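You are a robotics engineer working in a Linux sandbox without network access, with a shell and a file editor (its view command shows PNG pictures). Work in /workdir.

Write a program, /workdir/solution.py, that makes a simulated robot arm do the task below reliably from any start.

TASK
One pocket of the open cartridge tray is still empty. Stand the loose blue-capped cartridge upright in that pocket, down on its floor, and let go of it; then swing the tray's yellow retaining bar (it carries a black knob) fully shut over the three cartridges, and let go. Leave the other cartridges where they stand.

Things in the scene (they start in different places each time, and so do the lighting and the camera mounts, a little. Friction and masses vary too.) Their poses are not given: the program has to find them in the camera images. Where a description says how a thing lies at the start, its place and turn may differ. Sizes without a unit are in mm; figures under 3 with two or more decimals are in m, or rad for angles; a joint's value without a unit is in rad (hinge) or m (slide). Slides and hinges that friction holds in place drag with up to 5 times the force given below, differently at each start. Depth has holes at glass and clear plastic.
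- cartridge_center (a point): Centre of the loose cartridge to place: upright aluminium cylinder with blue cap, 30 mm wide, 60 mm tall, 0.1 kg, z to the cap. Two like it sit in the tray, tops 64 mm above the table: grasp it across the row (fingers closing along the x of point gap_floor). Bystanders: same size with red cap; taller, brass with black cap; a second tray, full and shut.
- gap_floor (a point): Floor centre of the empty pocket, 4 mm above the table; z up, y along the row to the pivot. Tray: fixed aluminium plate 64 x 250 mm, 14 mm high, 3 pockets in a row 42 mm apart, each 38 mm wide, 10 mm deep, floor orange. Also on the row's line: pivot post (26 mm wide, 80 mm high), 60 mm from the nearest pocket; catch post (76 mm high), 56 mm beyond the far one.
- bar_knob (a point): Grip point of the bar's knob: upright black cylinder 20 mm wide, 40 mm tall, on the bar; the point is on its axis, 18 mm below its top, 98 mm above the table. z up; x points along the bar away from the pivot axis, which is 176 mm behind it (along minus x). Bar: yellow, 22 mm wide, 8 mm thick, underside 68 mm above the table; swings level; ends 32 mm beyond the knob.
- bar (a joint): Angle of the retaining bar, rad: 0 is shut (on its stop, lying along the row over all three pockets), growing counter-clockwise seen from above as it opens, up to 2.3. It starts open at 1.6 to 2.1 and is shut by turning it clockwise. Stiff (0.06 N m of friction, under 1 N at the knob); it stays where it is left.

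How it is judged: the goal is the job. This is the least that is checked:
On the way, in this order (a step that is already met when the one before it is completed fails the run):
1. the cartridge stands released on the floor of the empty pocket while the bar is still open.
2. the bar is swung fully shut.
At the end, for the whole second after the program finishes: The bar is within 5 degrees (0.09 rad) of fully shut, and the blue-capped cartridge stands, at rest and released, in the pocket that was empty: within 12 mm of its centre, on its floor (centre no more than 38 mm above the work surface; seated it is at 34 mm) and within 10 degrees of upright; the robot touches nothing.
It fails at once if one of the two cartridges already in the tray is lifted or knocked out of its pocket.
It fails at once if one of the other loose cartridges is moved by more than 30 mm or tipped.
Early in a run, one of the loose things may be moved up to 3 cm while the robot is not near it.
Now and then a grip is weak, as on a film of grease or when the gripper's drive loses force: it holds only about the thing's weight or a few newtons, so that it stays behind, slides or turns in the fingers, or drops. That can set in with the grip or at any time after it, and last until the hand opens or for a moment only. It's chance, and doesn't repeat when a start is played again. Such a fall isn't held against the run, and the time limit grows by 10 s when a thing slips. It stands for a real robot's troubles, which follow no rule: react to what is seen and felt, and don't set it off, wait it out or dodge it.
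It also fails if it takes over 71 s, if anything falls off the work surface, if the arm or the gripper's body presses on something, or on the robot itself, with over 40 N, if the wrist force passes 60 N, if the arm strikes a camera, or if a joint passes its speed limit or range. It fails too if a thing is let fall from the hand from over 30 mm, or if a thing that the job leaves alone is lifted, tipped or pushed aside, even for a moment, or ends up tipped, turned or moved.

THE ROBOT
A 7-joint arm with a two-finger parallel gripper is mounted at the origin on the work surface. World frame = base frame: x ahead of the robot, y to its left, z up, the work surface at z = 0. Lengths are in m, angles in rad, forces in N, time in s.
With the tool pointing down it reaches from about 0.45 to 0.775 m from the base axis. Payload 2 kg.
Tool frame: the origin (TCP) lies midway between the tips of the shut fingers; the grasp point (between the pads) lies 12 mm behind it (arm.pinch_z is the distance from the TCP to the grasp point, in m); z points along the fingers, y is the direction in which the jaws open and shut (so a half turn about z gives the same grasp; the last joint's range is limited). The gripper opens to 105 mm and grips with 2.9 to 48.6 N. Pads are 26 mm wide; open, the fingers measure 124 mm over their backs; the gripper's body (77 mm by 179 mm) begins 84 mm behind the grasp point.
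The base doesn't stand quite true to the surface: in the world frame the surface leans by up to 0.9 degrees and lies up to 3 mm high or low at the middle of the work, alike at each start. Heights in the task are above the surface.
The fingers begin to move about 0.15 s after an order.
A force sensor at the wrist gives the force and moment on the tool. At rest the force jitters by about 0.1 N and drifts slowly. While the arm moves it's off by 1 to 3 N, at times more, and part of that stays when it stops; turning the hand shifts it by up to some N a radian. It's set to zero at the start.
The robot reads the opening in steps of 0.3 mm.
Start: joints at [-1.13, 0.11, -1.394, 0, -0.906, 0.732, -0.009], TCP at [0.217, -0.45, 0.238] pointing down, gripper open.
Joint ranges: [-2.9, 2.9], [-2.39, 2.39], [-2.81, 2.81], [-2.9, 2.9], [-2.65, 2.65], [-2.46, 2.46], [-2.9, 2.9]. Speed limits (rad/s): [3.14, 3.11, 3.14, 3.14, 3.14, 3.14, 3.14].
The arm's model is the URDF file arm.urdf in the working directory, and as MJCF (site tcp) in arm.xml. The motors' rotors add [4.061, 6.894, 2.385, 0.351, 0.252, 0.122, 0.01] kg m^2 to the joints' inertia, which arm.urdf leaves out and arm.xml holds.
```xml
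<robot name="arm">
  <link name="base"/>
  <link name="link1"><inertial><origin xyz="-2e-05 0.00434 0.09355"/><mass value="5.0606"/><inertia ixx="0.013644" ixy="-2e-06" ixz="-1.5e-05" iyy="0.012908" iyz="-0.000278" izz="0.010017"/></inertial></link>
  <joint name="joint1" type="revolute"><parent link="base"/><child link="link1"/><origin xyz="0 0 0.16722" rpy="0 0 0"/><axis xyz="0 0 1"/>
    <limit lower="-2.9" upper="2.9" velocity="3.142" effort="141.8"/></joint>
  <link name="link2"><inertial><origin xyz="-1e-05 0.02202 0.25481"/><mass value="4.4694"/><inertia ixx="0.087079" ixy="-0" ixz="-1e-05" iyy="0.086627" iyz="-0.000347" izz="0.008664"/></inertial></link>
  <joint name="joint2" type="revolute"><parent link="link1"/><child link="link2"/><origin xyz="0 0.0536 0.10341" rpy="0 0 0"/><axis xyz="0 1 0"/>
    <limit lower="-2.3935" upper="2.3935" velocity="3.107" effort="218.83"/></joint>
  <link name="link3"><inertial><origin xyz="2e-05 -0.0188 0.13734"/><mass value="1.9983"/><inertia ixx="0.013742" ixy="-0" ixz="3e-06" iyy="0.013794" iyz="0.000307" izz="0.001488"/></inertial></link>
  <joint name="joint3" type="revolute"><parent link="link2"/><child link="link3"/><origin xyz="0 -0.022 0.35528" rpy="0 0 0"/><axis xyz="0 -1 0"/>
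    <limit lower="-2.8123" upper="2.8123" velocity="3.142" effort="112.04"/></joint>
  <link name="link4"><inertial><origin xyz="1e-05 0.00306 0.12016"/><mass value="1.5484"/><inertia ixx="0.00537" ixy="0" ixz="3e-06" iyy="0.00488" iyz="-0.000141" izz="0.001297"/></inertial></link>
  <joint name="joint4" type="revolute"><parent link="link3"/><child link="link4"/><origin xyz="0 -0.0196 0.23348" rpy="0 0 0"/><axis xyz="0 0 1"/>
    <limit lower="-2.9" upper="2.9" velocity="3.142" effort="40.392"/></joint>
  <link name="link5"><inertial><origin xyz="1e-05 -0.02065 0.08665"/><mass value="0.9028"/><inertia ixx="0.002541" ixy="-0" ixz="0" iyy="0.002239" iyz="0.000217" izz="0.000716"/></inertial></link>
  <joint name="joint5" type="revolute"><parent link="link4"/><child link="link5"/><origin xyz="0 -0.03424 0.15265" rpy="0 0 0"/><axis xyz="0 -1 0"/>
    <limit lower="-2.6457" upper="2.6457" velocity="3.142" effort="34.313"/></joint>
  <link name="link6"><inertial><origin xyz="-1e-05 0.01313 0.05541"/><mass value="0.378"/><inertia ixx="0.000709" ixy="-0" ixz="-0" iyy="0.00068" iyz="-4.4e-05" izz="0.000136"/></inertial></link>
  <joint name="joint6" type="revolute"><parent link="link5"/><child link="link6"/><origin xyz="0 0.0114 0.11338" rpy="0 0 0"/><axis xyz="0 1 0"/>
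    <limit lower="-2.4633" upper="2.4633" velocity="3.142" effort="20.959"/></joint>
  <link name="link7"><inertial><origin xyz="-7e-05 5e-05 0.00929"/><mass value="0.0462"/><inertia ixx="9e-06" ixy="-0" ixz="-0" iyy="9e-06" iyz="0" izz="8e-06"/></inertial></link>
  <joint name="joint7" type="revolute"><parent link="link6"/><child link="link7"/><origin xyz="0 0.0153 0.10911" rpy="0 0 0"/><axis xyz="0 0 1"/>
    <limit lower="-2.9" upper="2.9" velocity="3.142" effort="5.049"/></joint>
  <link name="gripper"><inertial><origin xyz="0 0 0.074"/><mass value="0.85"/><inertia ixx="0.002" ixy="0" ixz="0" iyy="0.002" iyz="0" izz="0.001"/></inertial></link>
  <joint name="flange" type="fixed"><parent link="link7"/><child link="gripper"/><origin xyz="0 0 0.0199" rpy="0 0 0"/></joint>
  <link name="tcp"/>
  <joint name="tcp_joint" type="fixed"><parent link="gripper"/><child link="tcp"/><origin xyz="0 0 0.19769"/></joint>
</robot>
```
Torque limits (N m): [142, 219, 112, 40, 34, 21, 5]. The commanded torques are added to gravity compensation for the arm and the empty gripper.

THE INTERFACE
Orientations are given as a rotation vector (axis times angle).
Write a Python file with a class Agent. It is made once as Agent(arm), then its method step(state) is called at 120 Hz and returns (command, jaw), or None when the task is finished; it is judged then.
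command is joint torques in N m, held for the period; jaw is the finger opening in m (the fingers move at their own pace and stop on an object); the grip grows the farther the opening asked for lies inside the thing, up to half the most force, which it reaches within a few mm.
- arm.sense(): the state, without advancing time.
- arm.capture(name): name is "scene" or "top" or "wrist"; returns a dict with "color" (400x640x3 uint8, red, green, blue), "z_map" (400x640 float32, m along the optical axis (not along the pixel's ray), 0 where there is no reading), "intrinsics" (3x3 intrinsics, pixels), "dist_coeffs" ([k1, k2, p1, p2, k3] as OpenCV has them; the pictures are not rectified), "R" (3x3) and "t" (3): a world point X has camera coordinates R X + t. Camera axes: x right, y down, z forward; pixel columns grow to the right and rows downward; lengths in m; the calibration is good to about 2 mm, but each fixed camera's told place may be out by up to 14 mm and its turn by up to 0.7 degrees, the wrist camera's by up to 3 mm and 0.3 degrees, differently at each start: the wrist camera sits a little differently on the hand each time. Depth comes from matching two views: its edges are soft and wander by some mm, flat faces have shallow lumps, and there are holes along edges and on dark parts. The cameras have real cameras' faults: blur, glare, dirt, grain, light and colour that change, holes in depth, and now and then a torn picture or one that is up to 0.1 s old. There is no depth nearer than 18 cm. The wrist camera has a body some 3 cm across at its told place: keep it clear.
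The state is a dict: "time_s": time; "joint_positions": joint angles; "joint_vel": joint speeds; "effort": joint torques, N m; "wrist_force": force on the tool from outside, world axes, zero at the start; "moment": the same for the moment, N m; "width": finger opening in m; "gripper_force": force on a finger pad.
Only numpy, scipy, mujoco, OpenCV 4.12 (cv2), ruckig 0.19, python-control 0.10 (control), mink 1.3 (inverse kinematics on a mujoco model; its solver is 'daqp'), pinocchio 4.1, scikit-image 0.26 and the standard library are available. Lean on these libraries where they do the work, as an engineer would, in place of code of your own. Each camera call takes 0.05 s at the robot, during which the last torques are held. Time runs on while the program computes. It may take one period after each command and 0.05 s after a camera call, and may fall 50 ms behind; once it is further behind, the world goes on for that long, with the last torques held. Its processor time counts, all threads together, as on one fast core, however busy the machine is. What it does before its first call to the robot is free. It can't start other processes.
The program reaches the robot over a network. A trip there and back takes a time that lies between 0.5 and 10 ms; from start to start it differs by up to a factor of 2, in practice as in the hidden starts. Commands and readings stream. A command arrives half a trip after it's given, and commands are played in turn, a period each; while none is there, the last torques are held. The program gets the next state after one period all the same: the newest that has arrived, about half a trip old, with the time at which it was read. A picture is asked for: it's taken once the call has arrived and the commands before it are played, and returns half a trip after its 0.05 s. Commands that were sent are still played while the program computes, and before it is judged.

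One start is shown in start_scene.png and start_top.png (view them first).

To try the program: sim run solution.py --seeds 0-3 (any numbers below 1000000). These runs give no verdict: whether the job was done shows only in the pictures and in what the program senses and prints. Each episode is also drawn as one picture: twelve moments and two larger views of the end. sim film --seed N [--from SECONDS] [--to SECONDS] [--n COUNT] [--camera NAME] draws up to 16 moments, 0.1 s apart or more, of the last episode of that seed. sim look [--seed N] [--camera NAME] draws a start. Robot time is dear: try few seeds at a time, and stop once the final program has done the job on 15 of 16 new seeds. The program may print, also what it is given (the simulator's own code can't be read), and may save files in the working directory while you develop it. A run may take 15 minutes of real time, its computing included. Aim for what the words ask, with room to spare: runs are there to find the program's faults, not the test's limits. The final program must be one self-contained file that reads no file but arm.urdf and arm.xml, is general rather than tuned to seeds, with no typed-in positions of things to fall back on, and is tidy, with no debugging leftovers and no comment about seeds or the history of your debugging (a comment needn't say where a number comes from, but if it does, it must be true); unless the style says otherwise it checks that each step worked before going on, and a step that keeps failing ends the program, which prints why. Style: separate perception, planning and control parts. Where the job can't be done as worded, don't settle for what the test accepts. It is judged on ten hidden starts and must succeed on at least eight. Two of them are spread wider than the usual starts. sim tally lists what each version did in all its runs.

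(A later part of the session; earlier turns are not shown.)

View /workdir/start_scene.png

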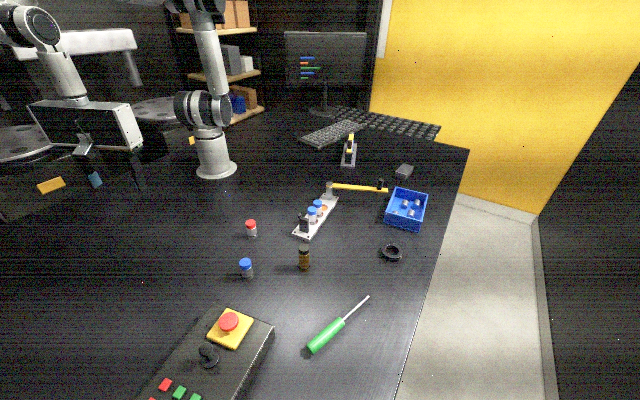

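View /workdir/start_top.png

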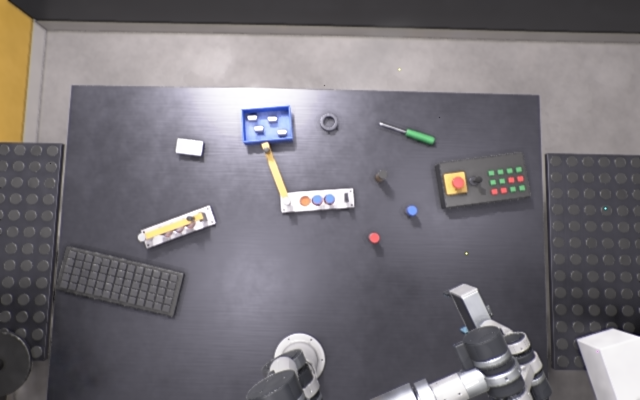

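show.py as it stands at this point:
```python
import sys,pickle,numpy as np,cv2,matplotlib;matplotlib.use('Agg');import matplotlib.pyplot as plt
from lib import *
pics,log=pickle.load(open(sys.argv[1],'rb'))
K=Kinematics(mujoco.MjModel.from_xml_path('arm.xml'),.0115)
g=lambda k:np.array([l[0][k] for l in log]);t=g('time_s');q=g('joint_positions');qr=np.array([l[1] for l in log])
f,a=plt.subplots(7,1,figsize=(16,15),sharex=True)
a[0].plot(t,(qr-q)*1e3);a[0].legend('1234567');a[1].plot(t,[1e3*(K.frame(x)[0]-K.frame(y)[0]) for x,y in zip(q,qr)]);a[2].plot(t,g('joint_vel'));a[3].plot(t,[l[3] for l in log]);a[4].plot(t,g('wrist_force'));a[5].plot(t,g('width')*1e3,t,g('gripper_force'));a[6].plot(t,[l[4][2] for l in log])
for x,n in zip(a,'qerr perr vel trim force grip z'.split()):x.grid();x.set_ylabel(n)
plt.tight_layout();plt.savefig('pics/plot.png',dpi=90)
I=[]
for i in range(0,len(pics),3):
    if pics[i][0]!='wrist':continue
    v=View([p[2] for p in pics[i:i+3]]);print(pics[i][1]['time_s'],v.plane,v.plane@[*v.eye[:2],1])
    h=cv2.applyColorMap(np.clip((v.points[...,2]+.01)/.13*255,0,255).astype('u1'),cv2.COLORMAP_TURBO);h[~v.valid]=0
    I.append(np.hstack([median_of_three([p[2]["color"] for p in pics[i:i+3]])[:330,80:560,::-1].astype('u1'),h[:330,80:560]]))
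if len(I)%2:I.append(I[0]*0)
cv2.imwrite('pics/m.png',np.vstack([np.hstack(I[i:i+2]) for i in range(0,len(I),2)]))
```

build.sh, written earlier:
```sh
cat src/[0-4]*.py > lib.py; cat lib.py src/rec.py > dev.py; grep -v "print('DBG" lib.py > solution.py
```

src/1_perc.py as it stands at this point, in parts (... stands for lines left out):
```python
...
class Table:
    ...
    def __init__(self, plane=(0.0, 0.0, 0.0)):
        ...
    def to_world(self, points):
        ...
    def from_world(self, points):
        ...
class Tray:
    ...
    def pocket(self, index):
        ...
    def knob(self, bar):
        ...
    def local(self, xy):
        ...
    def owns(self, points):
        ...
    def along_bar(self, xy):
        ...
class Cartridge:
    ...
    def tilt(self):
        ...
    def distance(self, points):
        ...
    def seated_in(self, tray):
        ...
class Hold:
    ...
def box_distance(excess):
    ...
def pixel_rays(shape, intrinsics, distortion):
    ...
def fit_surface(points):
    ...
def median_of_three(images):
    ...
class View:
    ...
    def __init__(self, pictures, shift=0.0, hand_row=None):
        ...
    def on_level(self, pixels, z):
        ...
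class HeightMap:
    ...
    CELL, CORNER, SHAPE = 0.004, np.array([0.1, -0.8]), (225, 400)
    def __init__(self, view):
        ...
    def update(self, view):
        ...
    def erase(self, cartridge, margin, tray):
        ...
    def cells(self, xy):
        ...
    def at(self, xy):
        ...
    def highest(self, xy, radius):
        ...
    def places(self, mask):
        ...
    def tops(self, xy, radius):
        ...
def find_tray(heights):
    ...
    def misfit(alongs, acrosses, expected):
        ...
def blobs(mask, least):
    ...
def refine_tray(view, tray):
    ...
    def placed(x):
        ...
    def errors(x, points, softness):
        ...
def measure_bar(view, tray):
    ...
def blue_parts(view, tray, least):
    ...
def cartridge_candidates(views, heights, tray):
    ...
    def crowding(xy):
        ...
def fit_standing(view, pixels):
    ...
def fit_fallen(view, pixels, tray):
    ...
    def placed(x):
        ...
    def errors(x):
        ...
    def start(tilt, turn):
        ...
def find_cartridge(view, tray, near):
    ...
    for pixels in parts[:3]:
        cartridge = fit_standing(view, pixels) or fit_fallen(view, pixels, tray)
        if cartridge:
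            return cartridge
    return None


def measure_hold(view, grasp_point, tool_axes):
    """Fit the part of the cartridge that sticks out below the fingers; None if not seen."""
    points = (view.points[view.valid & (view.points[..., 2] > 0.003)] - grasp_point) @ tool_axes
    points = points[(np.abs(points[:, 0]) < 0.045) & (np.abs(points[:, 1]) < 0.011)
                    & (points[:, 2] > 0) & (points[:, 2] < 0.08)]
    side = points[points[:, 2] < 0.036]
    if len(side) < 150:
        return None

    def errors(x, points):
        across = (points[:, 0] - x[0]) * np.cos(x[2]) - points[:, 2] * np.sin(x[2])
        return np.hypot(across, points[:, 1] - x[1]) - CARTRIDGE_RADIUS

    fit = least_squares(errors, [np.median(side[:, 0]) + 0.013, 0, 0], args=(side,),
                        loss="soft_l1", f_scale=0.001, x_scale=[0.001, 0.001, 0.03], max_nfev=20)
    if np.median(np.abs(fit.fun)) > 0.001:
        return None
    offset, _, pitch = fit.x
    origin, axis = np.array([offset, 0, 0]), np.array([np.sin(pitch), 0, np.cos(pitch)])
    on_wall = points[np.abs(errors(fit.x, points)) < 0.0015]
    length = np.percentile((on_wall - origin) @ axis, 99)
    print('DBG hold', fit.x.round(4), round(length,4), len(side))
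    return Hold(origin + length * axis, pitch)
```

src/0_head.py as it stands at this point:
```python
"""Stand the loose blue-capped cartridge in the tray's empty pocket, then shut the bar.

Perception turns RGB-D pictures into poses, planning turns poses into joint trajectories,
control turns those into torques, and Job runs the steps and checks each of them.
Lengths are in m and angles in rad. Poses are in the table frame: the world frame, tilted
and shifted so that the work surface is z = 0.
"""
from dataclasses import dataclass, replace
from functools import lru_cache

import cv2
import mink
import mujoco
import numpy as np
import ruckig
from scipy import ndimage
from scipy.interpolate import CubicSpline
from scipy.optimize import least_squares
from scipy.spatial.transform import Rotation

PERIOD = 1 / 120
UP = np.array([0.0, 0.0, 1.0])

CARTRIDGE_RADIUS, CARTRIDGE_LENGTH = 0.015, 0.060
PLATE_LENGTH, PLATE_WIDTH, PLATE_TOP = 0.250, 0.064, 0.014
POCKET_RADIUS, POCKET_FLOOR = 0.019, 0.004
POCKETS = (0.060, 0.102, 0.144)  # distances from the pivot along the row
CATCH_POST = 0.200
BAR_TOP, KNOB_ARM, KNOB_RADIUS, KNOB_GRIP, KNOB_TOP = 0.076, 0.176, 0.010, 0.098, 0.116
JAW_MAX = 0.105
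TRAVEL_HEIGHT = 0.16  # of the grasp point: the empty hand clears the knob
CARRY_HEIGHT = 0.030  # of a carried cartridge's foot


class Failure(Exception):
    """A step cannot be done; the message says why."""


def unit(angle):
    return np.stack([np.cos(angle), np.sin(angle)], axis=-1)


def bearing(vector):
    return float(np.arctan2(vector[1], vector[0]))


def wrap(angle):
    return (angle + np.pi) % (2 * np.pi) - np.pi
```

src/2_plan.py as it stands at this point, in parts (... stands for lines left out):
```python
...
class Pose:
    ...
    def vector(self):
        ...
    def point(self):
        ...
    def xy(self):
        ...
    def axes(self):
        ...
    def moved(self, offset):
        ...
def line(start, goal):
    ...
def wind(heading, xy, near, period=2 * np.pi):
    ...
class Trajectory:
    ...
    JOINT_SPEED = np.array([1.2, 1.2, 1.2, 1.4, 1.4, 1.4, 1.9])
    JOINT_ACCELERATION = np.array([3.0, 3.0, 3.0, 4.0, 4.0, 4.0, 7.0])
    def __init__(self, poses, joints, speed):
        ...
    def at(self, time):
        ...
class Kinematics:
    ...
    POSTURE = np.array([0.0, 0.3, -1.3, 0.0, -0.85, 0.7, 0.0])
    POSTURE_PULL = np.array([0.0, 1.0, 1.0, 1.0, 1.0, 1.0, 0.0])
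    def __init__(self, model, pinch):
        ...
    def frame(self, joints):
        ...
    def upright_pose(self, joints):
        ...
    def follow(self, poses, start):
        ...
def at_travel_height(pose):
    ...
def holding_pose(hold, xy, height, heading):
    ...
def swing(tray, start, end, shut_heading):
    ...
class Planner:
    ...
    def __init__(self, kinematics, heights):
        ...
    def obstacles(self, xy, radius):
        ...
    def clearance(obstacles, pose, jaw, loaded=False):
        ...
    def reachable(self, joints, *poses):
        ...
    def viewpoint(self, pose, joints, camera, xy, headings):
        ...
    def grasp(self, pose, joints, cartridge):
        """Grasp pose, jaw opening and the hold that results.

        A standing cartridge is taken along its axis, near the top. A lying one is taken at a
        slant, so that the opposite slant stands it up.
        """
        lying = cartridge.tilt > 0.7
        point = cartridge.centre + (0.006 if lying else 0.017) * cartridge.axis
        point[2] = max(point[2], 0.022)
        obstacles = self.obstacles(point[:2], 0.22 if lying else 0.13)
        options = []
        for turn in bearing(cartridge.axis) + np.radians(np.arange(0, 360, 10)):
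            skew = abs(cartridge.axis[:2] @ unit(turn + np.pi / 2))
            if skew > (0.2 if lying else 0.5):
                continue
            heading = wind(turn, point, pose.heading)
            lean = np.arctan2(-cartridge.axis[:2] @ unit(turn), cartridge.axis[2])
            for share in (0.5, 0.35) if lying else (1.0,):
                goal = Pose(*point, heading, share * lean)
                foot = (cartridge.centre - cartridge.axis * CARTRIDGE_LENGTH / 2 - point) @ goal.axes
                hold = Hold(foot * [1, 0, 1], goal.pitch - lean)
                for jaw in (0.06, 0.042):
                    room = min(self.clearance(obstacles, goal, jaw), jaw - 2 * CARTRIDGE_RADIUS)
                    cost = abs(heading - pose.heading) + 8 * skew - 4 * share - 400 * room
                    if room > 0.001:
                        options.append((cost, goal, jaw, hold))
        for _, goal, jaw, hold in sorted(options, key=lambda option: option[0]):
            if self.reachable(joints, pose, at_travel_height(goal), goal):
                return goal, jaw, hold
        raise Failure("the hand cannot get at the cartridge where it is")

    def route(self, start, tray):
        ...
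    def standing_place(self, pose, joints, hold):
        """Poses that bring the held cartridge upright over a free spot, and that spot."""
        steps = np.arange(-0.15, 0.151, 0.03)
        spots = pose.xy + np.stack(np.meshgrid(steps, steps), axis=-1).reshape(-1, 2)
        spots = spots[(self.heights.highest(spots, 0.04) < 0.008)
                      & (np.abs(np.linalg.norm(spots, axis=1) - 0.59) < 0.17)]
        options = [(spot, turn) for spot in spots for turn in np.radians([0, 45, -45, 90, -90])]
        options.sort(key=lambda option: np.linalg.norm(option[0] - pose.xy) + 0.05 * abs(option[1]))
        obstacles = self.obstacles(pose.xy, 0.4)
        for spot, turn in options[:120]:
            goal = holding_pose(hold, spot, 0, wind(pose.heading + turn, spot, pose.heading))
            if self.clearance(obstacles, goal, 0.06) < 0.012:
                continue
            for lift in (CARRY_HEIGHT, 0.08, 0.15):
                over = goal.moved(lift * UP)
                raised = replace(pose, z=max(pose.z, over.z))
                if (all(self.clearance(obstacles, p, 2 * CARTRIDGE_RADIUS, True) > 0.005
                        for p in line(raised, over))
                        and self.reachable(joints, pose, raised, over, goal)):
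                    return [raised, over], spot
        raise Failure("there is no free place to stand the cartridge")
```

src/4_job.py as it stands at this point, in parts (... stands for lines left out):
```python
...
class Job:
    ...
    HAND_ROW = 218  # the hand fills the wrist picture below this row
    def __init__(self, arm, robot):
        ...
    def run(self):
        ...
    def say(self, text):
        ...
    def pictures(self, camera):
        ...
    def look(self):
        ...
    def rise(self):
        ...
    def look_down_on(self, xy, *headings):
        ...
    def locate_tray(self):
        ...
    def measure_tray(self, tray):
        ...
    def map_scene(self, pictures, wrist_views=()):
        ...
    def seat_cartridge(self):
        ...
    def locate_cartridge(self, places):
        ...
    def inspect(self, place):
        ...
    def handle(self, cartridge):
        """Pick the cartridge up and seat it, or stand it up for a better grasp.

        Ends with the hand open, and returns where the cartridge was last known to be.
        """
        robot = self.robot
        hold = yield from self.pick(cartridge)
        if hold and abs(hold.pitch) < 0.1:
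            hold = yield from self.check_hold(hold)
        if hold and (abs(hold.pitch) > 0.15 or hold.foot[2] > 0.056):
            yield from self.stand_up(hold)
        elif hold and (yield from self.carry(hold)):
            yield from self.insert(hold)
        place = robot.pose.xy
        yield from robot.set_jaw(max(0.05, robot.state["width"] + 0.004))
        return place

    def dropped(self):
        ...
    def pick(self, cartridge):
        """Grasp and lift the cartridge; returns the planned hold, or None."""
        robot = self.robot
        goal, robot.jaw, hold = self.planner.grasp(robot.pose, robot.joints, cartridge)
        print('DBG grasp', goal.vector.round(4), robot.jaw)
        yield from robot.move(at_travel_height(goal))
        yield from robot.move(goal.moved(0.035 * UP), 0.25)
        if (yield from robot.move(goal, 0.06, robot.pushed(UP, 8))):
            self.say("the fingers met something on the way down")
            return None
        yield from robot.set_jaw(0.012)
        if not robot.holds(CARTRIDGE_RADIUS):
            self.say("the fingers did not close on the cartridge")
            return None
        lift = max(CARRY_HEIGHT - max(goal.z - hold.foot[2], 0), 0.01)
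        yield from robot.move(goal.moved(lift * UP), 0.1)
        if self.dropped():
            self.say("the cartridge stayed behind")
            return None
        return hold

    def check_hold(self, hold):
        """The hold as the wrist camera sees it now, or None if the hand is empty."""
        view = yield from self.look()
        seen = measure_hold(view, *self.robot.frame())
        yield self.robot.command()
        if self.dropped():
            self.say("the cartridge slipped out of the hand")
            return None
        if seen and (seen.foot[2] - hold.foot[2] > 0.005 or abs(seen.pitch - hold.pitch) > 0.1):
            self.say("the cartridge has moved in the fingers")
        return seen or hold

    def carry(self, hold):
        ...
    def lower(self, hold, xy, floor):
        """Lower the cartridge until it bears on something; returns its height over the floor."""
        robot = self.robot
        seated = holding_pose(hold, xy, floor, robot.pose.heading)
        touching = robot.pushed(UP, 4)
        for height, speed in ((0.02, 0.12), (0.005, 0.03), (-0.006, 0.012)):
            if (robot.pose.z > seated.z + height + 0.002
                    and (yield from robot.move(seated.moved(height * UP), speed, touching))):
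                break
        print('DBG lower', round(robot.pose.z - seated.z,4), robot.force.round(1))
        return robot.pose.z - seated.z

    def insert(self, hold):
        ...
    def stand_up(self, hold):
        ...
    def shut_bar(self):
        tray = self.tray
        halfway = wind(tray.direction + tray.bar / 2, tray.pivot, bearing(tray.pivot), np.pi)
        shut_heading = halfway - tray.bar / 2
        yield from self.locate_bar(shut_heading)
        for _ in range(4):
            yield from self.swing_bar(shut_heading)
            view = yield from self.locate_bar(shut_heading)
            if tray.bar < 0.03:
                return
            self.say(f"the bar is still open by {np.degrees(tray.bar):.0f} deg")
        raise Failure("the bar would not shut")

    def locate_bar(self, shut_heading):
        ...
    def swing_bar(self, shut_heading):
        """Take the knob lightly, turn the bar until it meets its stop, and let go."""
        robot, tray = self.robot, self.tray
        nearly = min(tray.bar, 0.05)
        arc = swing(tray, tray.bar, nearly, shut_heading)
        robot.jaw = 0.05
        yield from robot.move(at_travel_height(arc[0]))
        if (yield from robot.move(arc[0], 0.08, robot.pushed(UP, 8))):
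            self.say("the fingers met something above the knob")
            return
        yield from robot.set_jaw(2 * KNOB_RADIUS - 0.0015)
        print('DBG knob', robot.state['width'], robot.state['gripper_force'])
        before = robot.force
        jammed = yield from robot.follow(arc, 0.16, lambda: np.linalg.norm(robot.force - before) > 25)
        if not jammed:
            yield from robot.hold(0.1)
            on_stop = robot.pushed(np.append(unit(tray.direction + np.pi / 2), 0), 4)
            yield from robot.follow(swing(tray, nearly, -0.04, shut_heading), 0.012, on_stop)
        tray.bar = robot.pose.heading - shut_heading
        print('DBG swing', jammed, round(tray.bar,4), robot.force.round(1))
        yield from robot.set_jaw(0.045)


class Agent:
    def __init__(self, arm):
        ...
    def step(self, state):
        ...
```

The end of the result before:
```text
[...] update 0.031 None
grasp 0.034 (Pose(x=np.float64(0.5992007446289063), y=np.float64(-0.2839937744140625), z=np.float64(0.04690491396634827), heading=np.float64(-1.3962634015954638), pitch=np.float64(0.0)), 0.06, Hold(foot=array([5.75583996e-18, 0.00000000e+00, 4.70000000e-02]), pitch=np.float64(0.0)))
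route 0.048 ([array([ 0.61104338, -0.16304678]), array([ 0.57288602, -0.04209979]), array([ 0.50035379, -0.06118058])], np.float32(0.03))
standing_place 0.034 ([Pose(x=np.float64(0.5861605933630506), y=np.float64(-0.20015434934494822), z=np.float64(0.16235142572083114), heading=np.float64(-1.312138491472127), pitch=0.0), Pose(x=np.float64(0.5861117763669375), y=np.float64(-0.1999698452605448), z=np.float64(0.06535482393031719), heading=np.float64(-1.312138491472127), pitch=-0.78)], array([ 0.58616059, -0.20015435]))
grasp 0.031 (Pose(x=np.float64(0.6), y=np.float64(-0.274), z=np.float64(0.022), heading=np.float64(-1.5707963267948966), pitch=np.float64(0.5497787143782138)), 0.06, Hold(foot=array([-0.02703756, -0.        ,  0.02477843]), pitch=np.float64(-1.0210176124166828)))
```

```bash
cd /workdir; sh build.sh; time sim run dev.py --seeds 0-1
```

```text
seed 0: ran (29.82 s, 0.35 s of it while the program computed)
  peaks (forces smoothed over 0.04 s; joint_speed as a share of its limit): {'wrist_N': 9.92, 'joint_speed': 0.6}
  printed:
    DBG tray misfit 0.48009434 740
    DBG refine [ 0.4262  0.1484 -1.9526] 3279 0.99
    DBG refine [ 0.4262  0.1531 -1.9536] 3123 0.98
    DBG Tray(pivot=array([0.4485926 , 0.20640744]), direction=np.float64(-1.9531443418312073), gap=0, bar=np.float64(1.8849555921538759)) [ 0.0022 -0.001  -0.    ] [ 0.0049  0.0104 -0.0054]
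    DBG cands [[0.427, -0.275], [0.646, -0.226], [0.37, 0.025]]
    DBG standing [ 0.4333 -0.2917] 14.6 [ 0.013 -0.006] 0.0605
    DBG grasp [ 0.4333 -0.2917  0.0475 -1.3963  0.    ] 0.06
    DBG hold [ 0.002  -0.0004 -0.0133] 0.0453 847
    DBG route [[0.496, 0.123], [0.426, 0.151]] 0.03
    DBG lower 0.002 [0.2 0.5 3.7]
    DBG standing [0.4267 0.1498] 14.7 [-0.    -0.005] 0.0645
     18.3 s  the cartridge stands in the pocket
    DBG bar 1.885 1.8727
    DBG knob 0.01956 24.300106465816498
    DBG swing False -0.0063 [ 4.7 -0.6  4.1]
    DBG bar -0.006 0.0038
     28.0 s  done: the cartridge is seated and the bar is shut
    saved data/r_5485_3175.pkl
seed 1: ran (28.99 s, 0.38 s of it while the program computed)
  peaks (forces smoothed over 0.04 s; joint_speed as a share of its limit): {'wrist_N': 12.34, 'joint_speed': 0.6}
  printed:
    DBG tray misfit 0.5224259 747
    DBG refine [ 0.5486 -0.0472 -1.2727] 3119 0.99
    DBG refine [ 0.5502 -0.0429 -1.2727] 3296 0.98
    DBG Tray(pivot=array([0.50712458, 0.09260904]), direction=np.float64(-1.2726901957510874), gap=2, bar=np.float64(1.6755160819145565)) [ 0.0018  0.0014 -0.    ] [ 0.0048  0.0103 -0.0045]
    DBG cands [[0.513, -0.225], [0.446, -0.249], [0.565, -0.101], [0.756, 0.072], [0.551, -0.236]]
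    DBG standing [ 0.5369 -0.2354] 14.8 [-0.005  0.002] 0.0602
    DBG standing [ 0.5369 -0.2353] 14.7 [-0.009 -0.002] 0.0603
    DBG grasp [ 0.5369 -0.2353  0.0473 -1.2217  0.    ] 0.06
    DBG hold [ 0.0009 -0.0003  0.0013] 0.0473 810
    DBG route [[0.478, -0.067], [0.549, -0.045]] 0.03
    DBG hold [ 0.0008 -0.0003 -0.0033] 0.0732 818
     13.7 s  the cartridge has moved in the fingers
    DBG lower -0.006 [-0.1 -0.  -1. ]
    DBG standing [ 0.551 -0.043] 14.7 [-0.004 -0.005] 0.0643
     17.8 s  the cartridge stands in the pocket
    DBG bar 1.676 1.7
    DBG knob 0.01956 24.29941624403
    DBG swing False -0.0046 [ 2.7 10.5  3.4]
    DBG bar -0.005 0.0009
     27.2 s  done: the cartridge is seated and the bar is shut
    saved data/r_5486_3055.pkl
seed 0 drawn, picture: /workdir/pics/film_5_0.png
seed 1 drawn, picture: /workdir/pics/film_5_1.png
2 run

real	0m25.787s
user	0m0.018s
sys	0m0.011s
```

```bash
cd /workdir; python3 show.py data/r_5486_3055.pkl
```

View /workdir/pics/m.png

View /workdir/pics/plot.png

View /workdir/pics/film_5_1.png

```text
0.1583 [ 0.00602117  0.01185255 -0.00405219] -0.008912034692893044
2.6167 [ 0.00351642  0.00889226 -0.00376398] -0.002065506677544159
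5.1583 [ 0.00612543  0.01170874 -0.00515487] -0.0022864501297709724
6.8083 [ 0.00620932  0.01157203 -0.00487321] -0.0042823655074927525
7.65 [ 0.00619374  0.01171126 -0.00484872] -0.004272025531074073
11.2083 [ 0.00613685  0.01174588 -0.00453936] -0.0049612266476747185
13.4917 [ 0.00625259  0.01158787 -0.00492532] -0.0029823877496372503
17.7833 [ 0.0062938   0.01165541 -0.00520416] -0.00227096615786992
19.3333 [ 0.00323506  0.01147642 -0.00363546] 0.0001894444131536853
27.175 [ 0.00623518  0.01150704 -0.00515891] -0.002302456501195757
```

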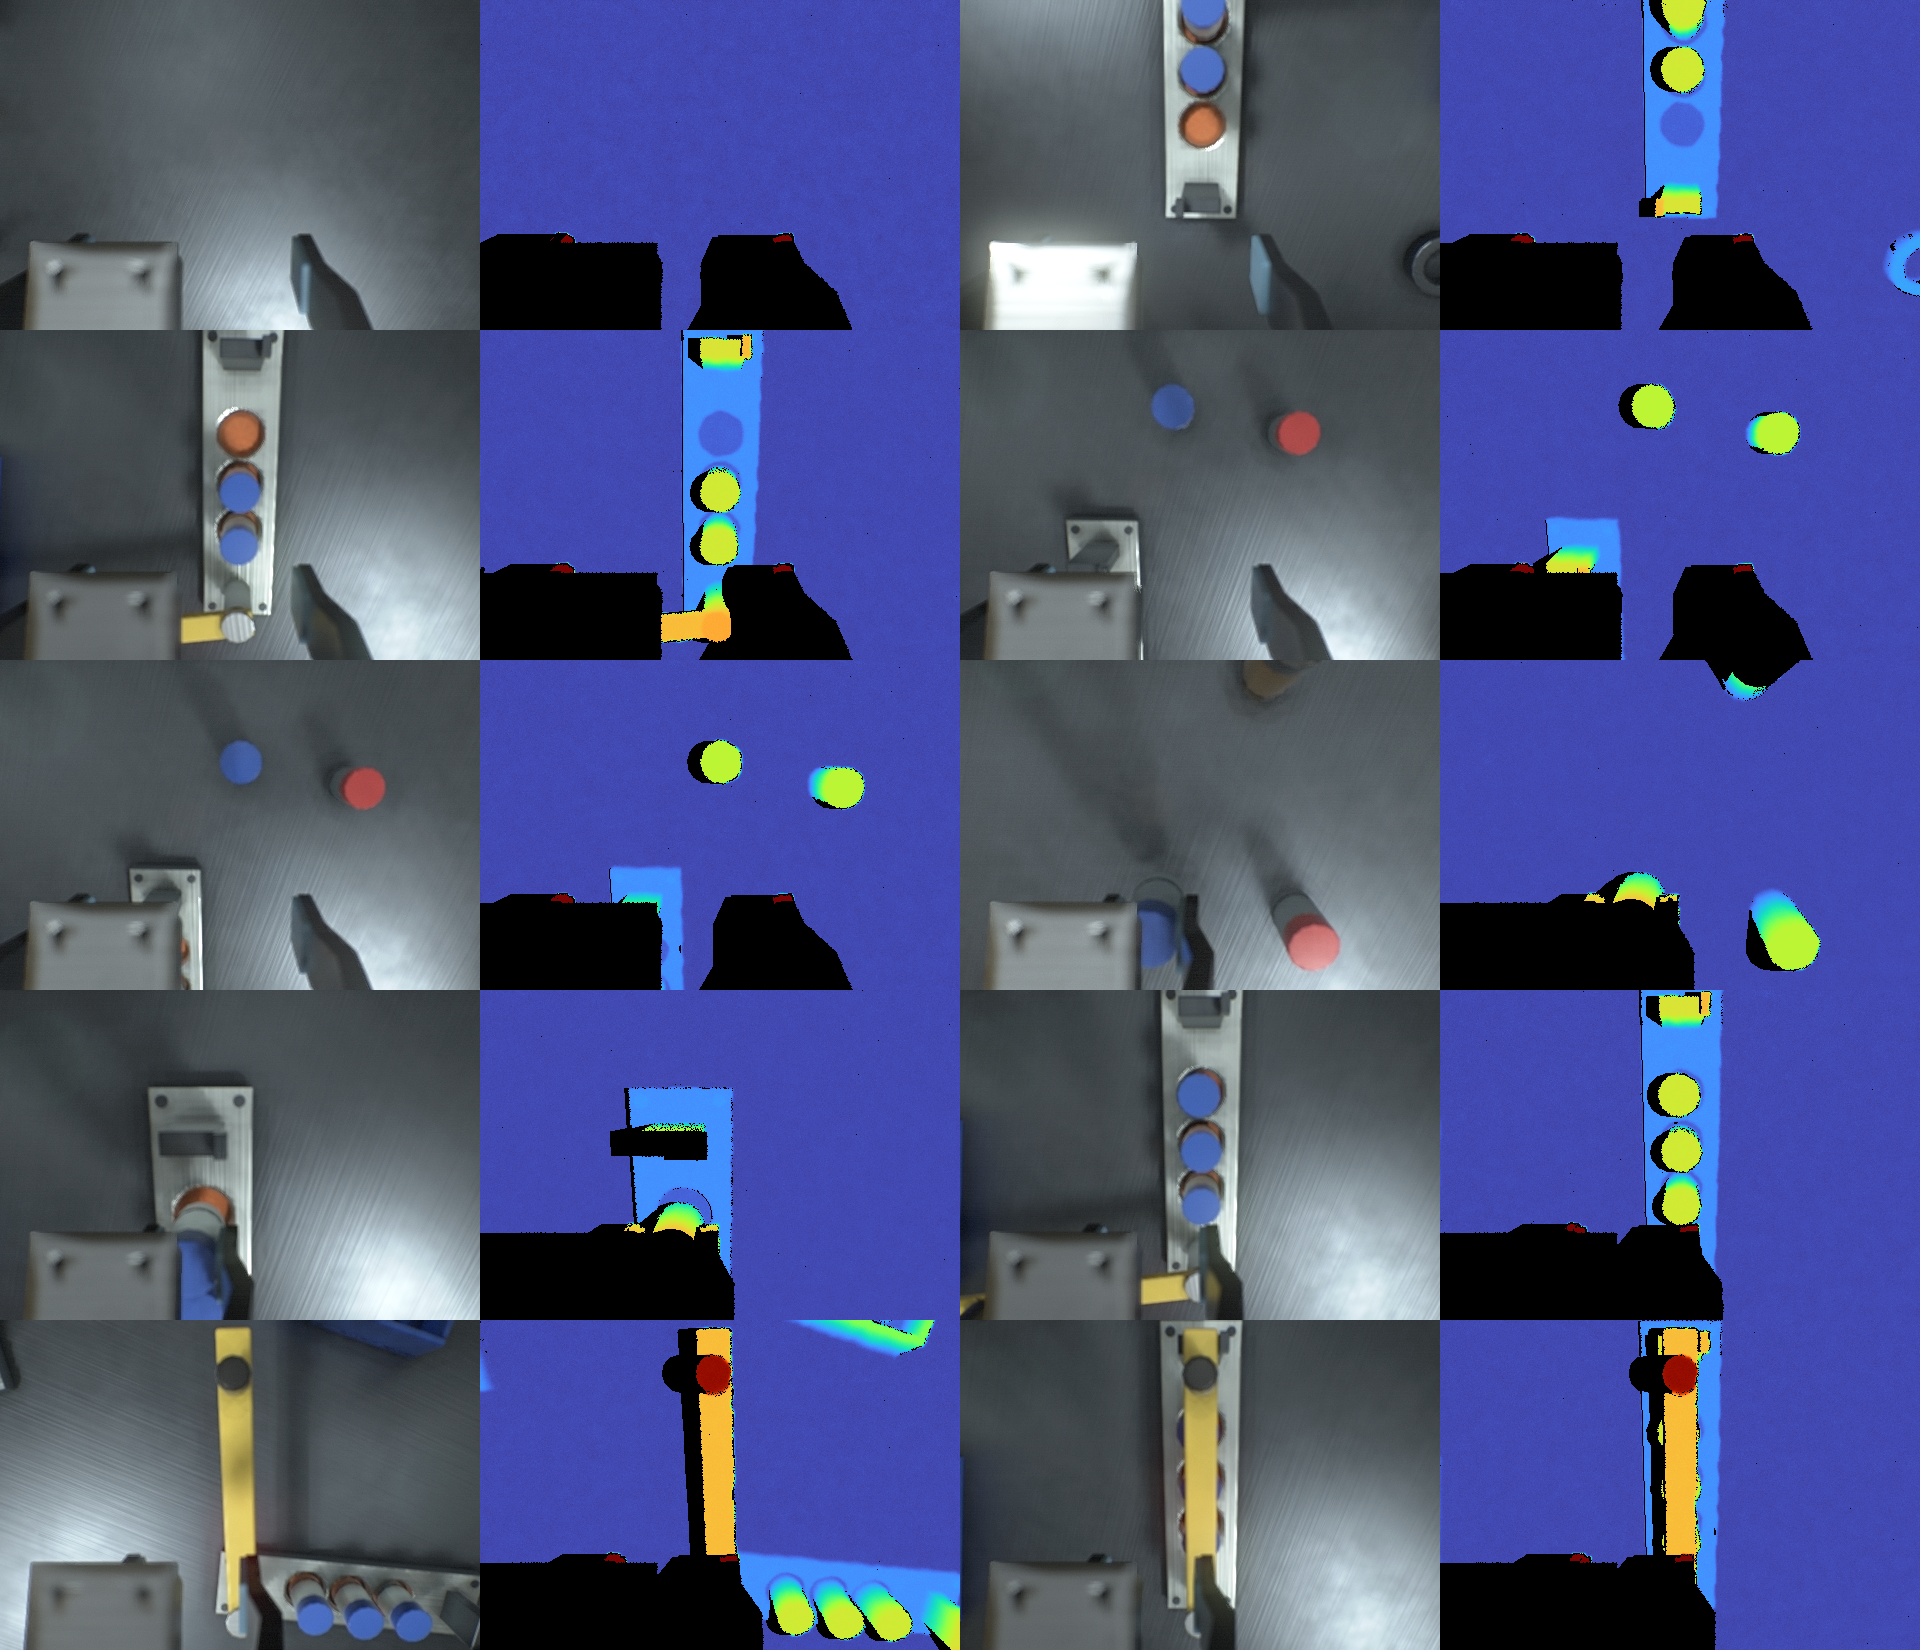

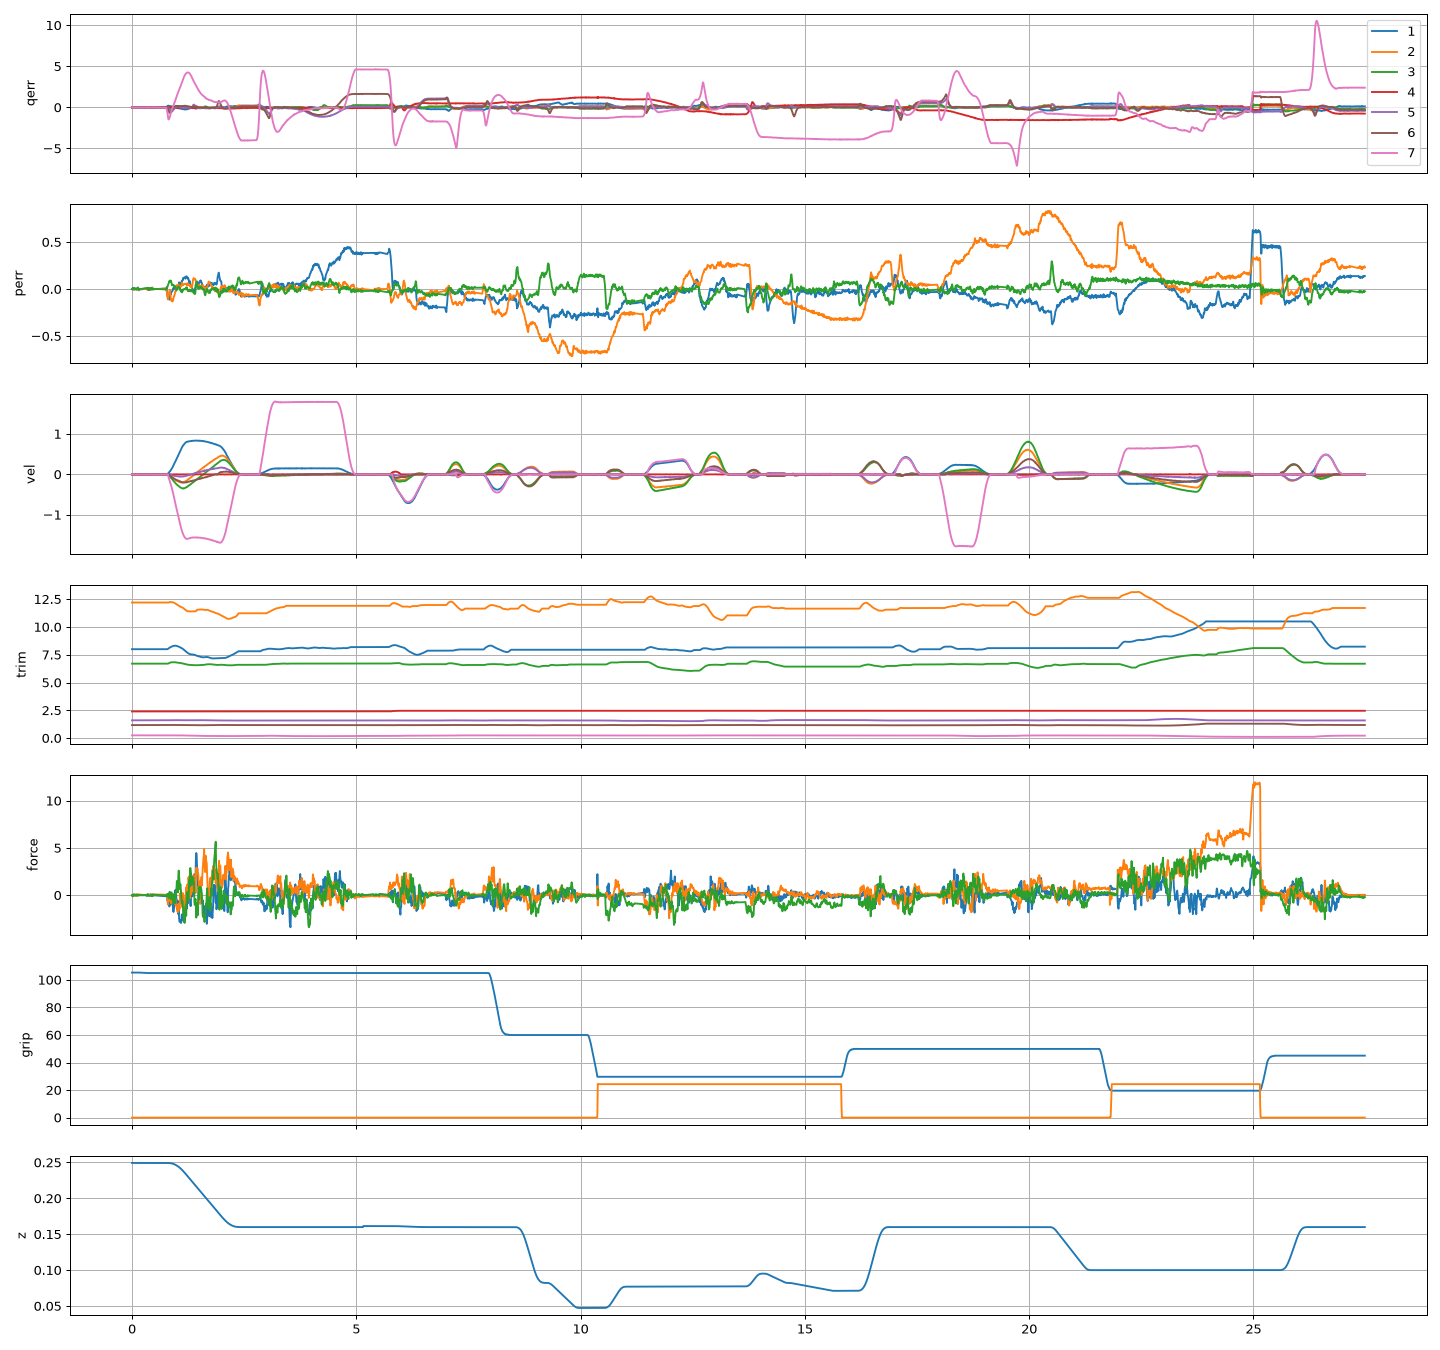

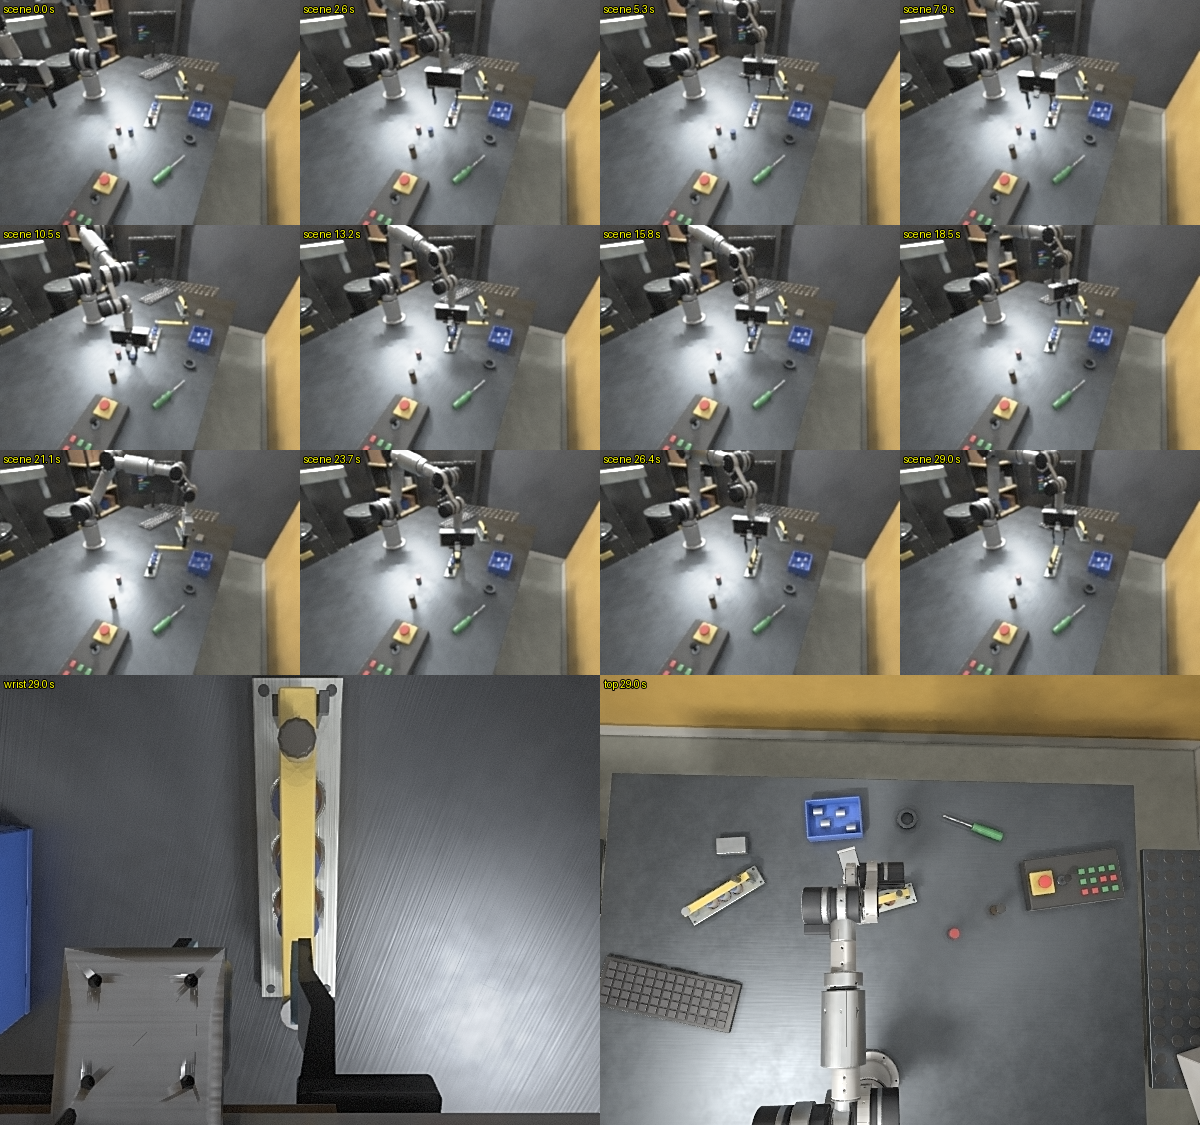

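```bash
cd /workdir; cat > ed.py <<'E'
def ed(f,*pairs):
    s=open('src/'+f).read()
    for a,b in pairs:
        assert s.count(a)==1,(s.count(a),a)
        s=s.replace(a,b)
    open('src/'+f,'w').write(s)
E
python3 - <<'E'
from ed import ed
ed('1_perc.py',
('def measure_hold(view, grasp_point','def measure_hold(view, tray, grasp_point'),
('''    points = (view.points[view.valid & (view.points[..., 2] > 0.003)] - grasp_point) @ tool_axes
''','''    points = view.points[view.valid & (view.points[..., 2] > 0.003)]
    points = (points[~tray.owns(points)] - grasp_point) @ tool_axes
'''),
('''    length = np.percentile((on_wall - origin) @ axis, 99)
''','''    # The wall ends where its points thin out.
    axial = np.sort((on_wall - origin) @ axis)[len(on_wall) // 2:]
    thin = np.append(axial[8:] - axial[:-8] > 0.002, True)
    length = axial[thin.argmax() + 3]
'''))
ed('0_head.py',('JAW_MAX = 0.105\n','JAW_MAX, JAW_WIDE, JAW_NARROW, JAW_SHUT = 0.105, 0.060, 0.042, 0.012\nGRIP_HEIGHT = 0.047  # on a standing cartridge; above its centre of mass, so it hangs upright\n'))
ed('2_plan.py',('(0.006 if lying else 0.017) * cartridge.axis','cartridge.axis * (\n            0.006 if lying else GRIP_HEIGHT - CARTRIDGE_LENGTH / 2)'),
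('(0.06, 0.042)','(JAW_WIDE, JAW_NARROW)'),('goal, 0.06)','goal, JAW_WIDE)'))
ed('4_job.py',
('measure_hold(view, *','measure_hold(view, self.tray, *'),
('max(0.05, robot.state["width"] + 0.004)','max(JAW_NARROW, robot.state["width"] + 0.004)'),
('set_jaw(0.012)','set_jaw(JAW_SHUT)'),
('hold.foot[2] > 0.056','hold.foot[2] > GRIP_HEIGHT + 0.008'),
('''        for height, speed in ((0.02, 0.12), (0.005, 0.03), (-0.006, 0.012)):
            if (robot.pose.z > seated.z + height + 0.002
                    and (yield from robot.move(seated.moved(height * UP), speed, touching))):
                break
''','''        # The last leg goes deep enough to land the cartridge even if its hold was misjudged.
        deepest = min(0, floor + GRIP_HEIGHT - seated.z) - 0.006
        for height, speed in ((0.02, 0.1), (0.007, 0.03), (deepest, 0.012)):
            goal = seated.moved(height * UP)
            if robot.pose.z > goal.z + 0.002 and (
                    yield from robot.move(goal, speed, lambda: touching() or self.dropped())):
                break
'''),
('view = yield from self.locate_bar','yield from self.locate_bar'),
('Take the knob lightly,','Take the knob,'),
('robot.jaw = 0.05\n','robot.jaw = JAW_WIDE\n'),
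('''set_jaw(2 * KNOB_RADIUS - 0.0015)
''','''set_jaw(JAW_SHUT)
        if not robot.holds(KNOB_RADIUS):
            self.say("the fingers did not close on the knob")
            yield from robot.set_jaw(JAW_NARROW)
            return
'''),('set_jaw(0.045)','set_jaw(JAW_NARROW)'))
E
sh build.sh; time sim run dev.py --seeds 2-7
```

```text
seed 2: ran (28.31 s, 0.41 s of it while the program computed)
  peaks (forces smoothed over 0.04 s; joint_speed as a share of its limit): {'wrist_N': 8.54, 'joint_speed': 0.6}
  printed:
    DBG tray misfit 0.37531042 683
    DBG refine [ 0.5501 -0.0883 -1.4242] 3290 0.99
    DBG refine [ 0.5455 -0.084  -1.4241] 3280 0.98
    DBG Tray(pivot=array([0.52676125, 0.05630076]), direction=np.float64(-1.4241370893739536), gap=2, bar=np.float64(1.9547687622336491)) [ 0.0024 -0.0019 -0.    ] [ 0.0048  0.0102 -0.0042]
    DBG cands [[0.662, -0.271], [0.515, -0.376], [0.23, -0.489], [0.553, -0.143], [0.202, -0.624]]
    DBG standing [ 0.6678 -0.2754] 14.4 [-0.003  0.014] 0.06
    DBG grasp [ 0.6678 -0.2754  0.047  -1.3963  0.    ] 0.06
    DBG hold [ 0.001   0.0004 -0.0109] 0.0444 884
    DBG route [[0.622, -0.075], [0.548, -0.086]] 0.03
    DBG hold [ 0.001   0.0003 -0.0105] 0.0453 888
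    DBG lower 0.0016 [-0.6  0.7  4.3]
    DBG standing [ 0.5482 -0.0868] 14.5 [-0.     0.006] 0.064
     16.7 s  the cartridge stands in the pocket
    DBG bar 1.955 1.9475
    DBG knob 0.01956 24.299891889095306
    DBG swing False -0.0046 [ 5.4 -0.2  1.6]
    DBG bar -0.005 0.0017
     26.5 s  done: the cartridge is seated and the bar is shut
    saved data/r_11068_2986.pkl
seed 3: ran (28.82 s, 0.46 s of it while the program computed)
  peaks (forces smoothed over 0.04 s; joint_speed as a share of its limit): {'wrist_N': 9.76, 'joint_speed': 0.6}
  printed:
    DBG tray misfit 0.58509475 679
    DBG refine [ 0.5008 -0.0615 -1.3297] 3431 0.99
    DBG refine [ 0.4994 -0.0611 -1.3313] 3322 0.98
    DBG Tray(pivot=array([0.47584508, 0.03777424]), direction=np.float64(-1.3304888844172824), gap=1, bar=np.float64(1.9896753472735358)) [ 0.0004 -0.0006 -0.    ] [ 0.0048  0.0102 -0.0027]
    DBG cands [[0.601, -0.286], [0.474, -0.322], [0.524, -0.156], [0.489, -0.074]]
    DBG standing [ 0.5999 -0.2843] 14.4 [ 0.    -0.005] 0.0599
    DBG grasp [ 0.5999 -0.2843  0.0469 -1.3963  0.    ] 0.06
    DBG hold [ 0.001  -0.     -0.0185] 0.0472 810
    DBG route [[0.611, -0.139], [0.573, -0.043], [0.5, -0.061]] 0.03
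    DBG hold [ 0.001  -0.0001 -0.0156] 0.0449 798
    DBG lower 0.0021 [-0.8  0.6  3.2]
    DBG standing [ 0.5003 -0.0611] 14.6 [ 0.002 -0.001] 0.0639
     17.2 s  the cartridge stands in the pocket
    DBG bar 1.99 1.9264
    DBG knob 0.01956 24.30041491985321
    DBG swing False -0.0059 [4.8 6.1 4.1]
    DBG bar -0.006 0.0007
     27.0 s  done: the cartridge is seated and the bar is shut
    saved data/r_11071_3041.pkl
seed 4: ran (29.11 s, 0.4 s of it while the program computed)
  peaks (forces smoothed over 0.04 s; joint_speed as a share of its limit): {'wrist_N': 7.94, 'joint_speed': 0.6}
  printed:
    DBG tray misfit 0.5880909 738
    DBG refine [ 0.4246  0.0799 -1.9185] 3233 0.98
    DBG refine [ 0.4231  0.08   -1.9246] 3279 0.99
    DBG Tray(pivot=array([0.47332883, 0.21517775]), direction=np.float64(-1.921544219829661), gap=2, bar=np.float64(2.0245819323134224)) [-0.0002 -0.0007  0.    ] [ 0.0048  0.0103 -0.0075]
    DBG cands [[0.588, -0.214], [0.542, -0.413], [0.402, 0.025], [0.22, -0.588], [0.255, -0.558], [0.526, 0.46]]
    DBG standing [ 0.5949 -0.2131] 14.9 [ 0.002 -0.004] 0.0603
    DBG grasp [ 0.5949 -0.2131  0.0473 -1.9199  0.    ] 0.06
    DBG hold [ 0.0019 -0.0001 -0.0157] 0.0468 696
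    DBG route [[0.494, 0.054], [0.424, 0.08]] 0.03
    DBG hold [ 0.0019 -0.0001 -0.0197] 0.0458 708
    DBG lower 0.0016 [-0.3  0.8  3.9]
    DBG standing [0.4241 0.0794] 14.8 [ 0.005 -0.004] 0.0643
     17.3 s  the cartridge stands in the pocket
    DBG bar 2.025 2.0612
    DBG knob 0.01956 24.300136864185333
    DBG swing False -0.0057 [ 5.2 -2.5  3.8]
    DBG bar -0.006 0.0013
     27.3 s  done: the cartridge is seated and the bar is shut
    saved data/r_11070_3086.pkl
seed 5: ran (30.58 s, 0.36 s of it while the program computed)
  peaks (forces smoothed over 0.04 s; joint_speed as a share of its limit): {'wrist_N': 7.54, 'joint_speed': 0.6}
  printed:
    DBG tray misfit 0.54627824 741
    DBG refine [ 0.4569  0.1894 -1.4325] 3357 0.98
    DBG refine [ 0.4537  0.1853 -1.4342] 3357 0.98
    DBG Tray(pivot=array([0.44705514, 0.2467982 ]), direction=np.float64(-1.4333726384194434), gap=0, bar=np.float64(1.8849555921538759)) [-0.0018 -0.0019  0.    ] [ 0.0049  0.0101 -0.0057]
    DBG cands [[0.459, -0.162], [0.522, -0.363], [0.809, -0.142], [0.735, -0.419], [0.742, -0.38], [0.473, 0.052], [0.105, -0.593], [0.684, -0.501]]
    DBG standing [ 0.4545 -0.1496] 14.6 [ 0.007 -0.008] 0.06
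    DBG grasp [ 0.4545 -0.1496  0.047  -1.3963  0.    ] 0.06
    DBG hold [ 0.0016  0.0001 -0.0157] 0.0472 675
    DBG route [[0.567, 0.049], [0.53, 0.198], [0.455, 0.187]] 0.03
    DBG hold [ 0.0015  0.0001 -0.0156] 0.0455 676
    DBG lower -0.006 [-0.  -0.3  0.1]
    DBG standing [0.4559 0.1866] 14.5 [-0.005  0.003] 0.0639
     19.1 s  the cartridge stands in the pocket
    DBG bar 1.885 1.8524
    DBG knob 0.01956 24.300001859664917
    DBG swing False -0.0041 [4.  0.3 1.1]
    DBG bar -0.004 0.0023
     28.8 s  done: the cartridge is seated and the bar is shut
    saved data/r_11069_3263.pkl
seed 6: ran (29.24 s, 0.36 s of it while the program computed)
  peaks (forces smoothed over 0.04 s; joint_speed as a share of its limit): {'wrist_N': 11.98, 'joint_speed': 0.6}
  printed:
    DBG tray misfit 0.41987154 1067
    DBG refine [ 0.5439  0.0069 -1.1265] 3384 0.99
    DBG refine [ 0.5404  0.0069 -1.1295] 3369 0.99
    DBG Tray(pivot=array([0.48041906, 0.13697545]), direction=np.float64(-1.1279732871269752), gap=2, bar=np.float64(1.6406094968746698)) [ 0.0008 -0.0016 -0.    ] [ 0.0048  0.0102 -0.002 ]
    DBG cands [[0.684, -0.286], [0.417, -0.307], [0.564, -0.048], [0.794, 0.047]]
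    DBG standing [ 0.6833 -0.2846] 14.8 [-0.014 -0.003] 0.0599
    DBG grasp [ 0.6833 -0.2846  0.0469 -1.0472  0.    ] 0.06
    DBG hold [ 0.0012  0.     -0.0086] 0.0464 812
    DBG route [[0.646, 0.003], [0.61, 0.039], [0.542, 0.007]] 0.03
    DBG hold [ 0.0012  0.     -0.0104] 0.0452 815
    DBG lower 0.0016 [-0.8  1.   4.4]
    DBG standing [0.5423 0.0067] 14.8 [-0.005 -0.002] 0.0639
     18.2 s  the cartridge stands in the pocket
    DBG bar 1.641 1.7025
    DBG knob 0.01956 24.300527572631836
    DBG swing False -0.0047 [ 1.3 10.8  4.5]
    DBG bar -0.005 0.0021
     27.5 s  done: the cartridge is seated and the bar is shut
    saved data/r_18776_3103.pkl
seed 7: ran (28.93 s, 0.29 s of it while the program computed)
  peaks (forces smoothed over 0.04 s; joint_speed as a share of its limit): {'wrist_N': 10.35, 'joint_speed': 0.6}
  printed:
    DBG tray misfit 0.44180974 754
    DBG refine [ 0.4555  0.0225 -1.8771] 3357 0.99
    DBG refine [ 0.4559  0.0245 -1.8764] 3306 0.99
    DBG Tray(pivot=array([0.48641777, 0.12071698]), direction=np.float64(-1.8767508937098007), gap=1, bar=np.float64(1.9547687622336491)) [ 0.001  -0.0001 -0.    ] [ 0.0048  0.0102 -0.0036]
    DBG cands [[0.495, -0.309], [0.532, -0.394], [0.765, -0.124], [0.762, -0.075], [0.809, 0.114], [0.246, -0.597], [0.428, -0.069], [0.776, 0.16]]
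    DBG standing [ 0.498 -0.313] 14.7 [ 0.003 -0.003] 0.0599
    DBG grasp [ 0.498  -0.313   0.0469 -2.2689  0.    ] 0.06
    DBG hold [ 0.0013 -0.0005 -0.0123] 0.0463 801
    DBG route [[0.527, 0.001], [0.456, 0.023]] 0.03
    DBG hold [ 0.0014 -0.0006 -0.016 ] 0.0465 803
    DBG lower 0.0004 [-0.1  0.9  3.6]
    DBG standing [0.4561 0.0229] 14.6 [0.008 0.011] 0.0639
     17.4 s  the cartridge stands in the pocket
    DBG bar 1.955 1.9109
    DBG knob 0.01956 24.30008500814438
    DBG swing False -0.0087 [6.4 2.4 0.5]
    DBG bar -0.009 0.0009
     27.2 s  done: the cartridge is seated and the bar is shut
    saved data/r_18779_3074.pkl
seed 2 drawn, picture: /workdir/pics/film_11_2.png
seed 3 drawn, picture: /workdir/pics/film_11_3.png
seed 4 drawn, picture: /workdir/pics/film_11_4.png
seed 5 drawn, picture: /workdir/pics/film_11_5.png
seed 6 drawn, picture: /workdir/pics/film_11_6.png
seed 7 drawn, picture: /workdir/pics/film_11_7.png
6 run

real	1m1.516s
user	0m0.026s
sys	0m0.004s
```

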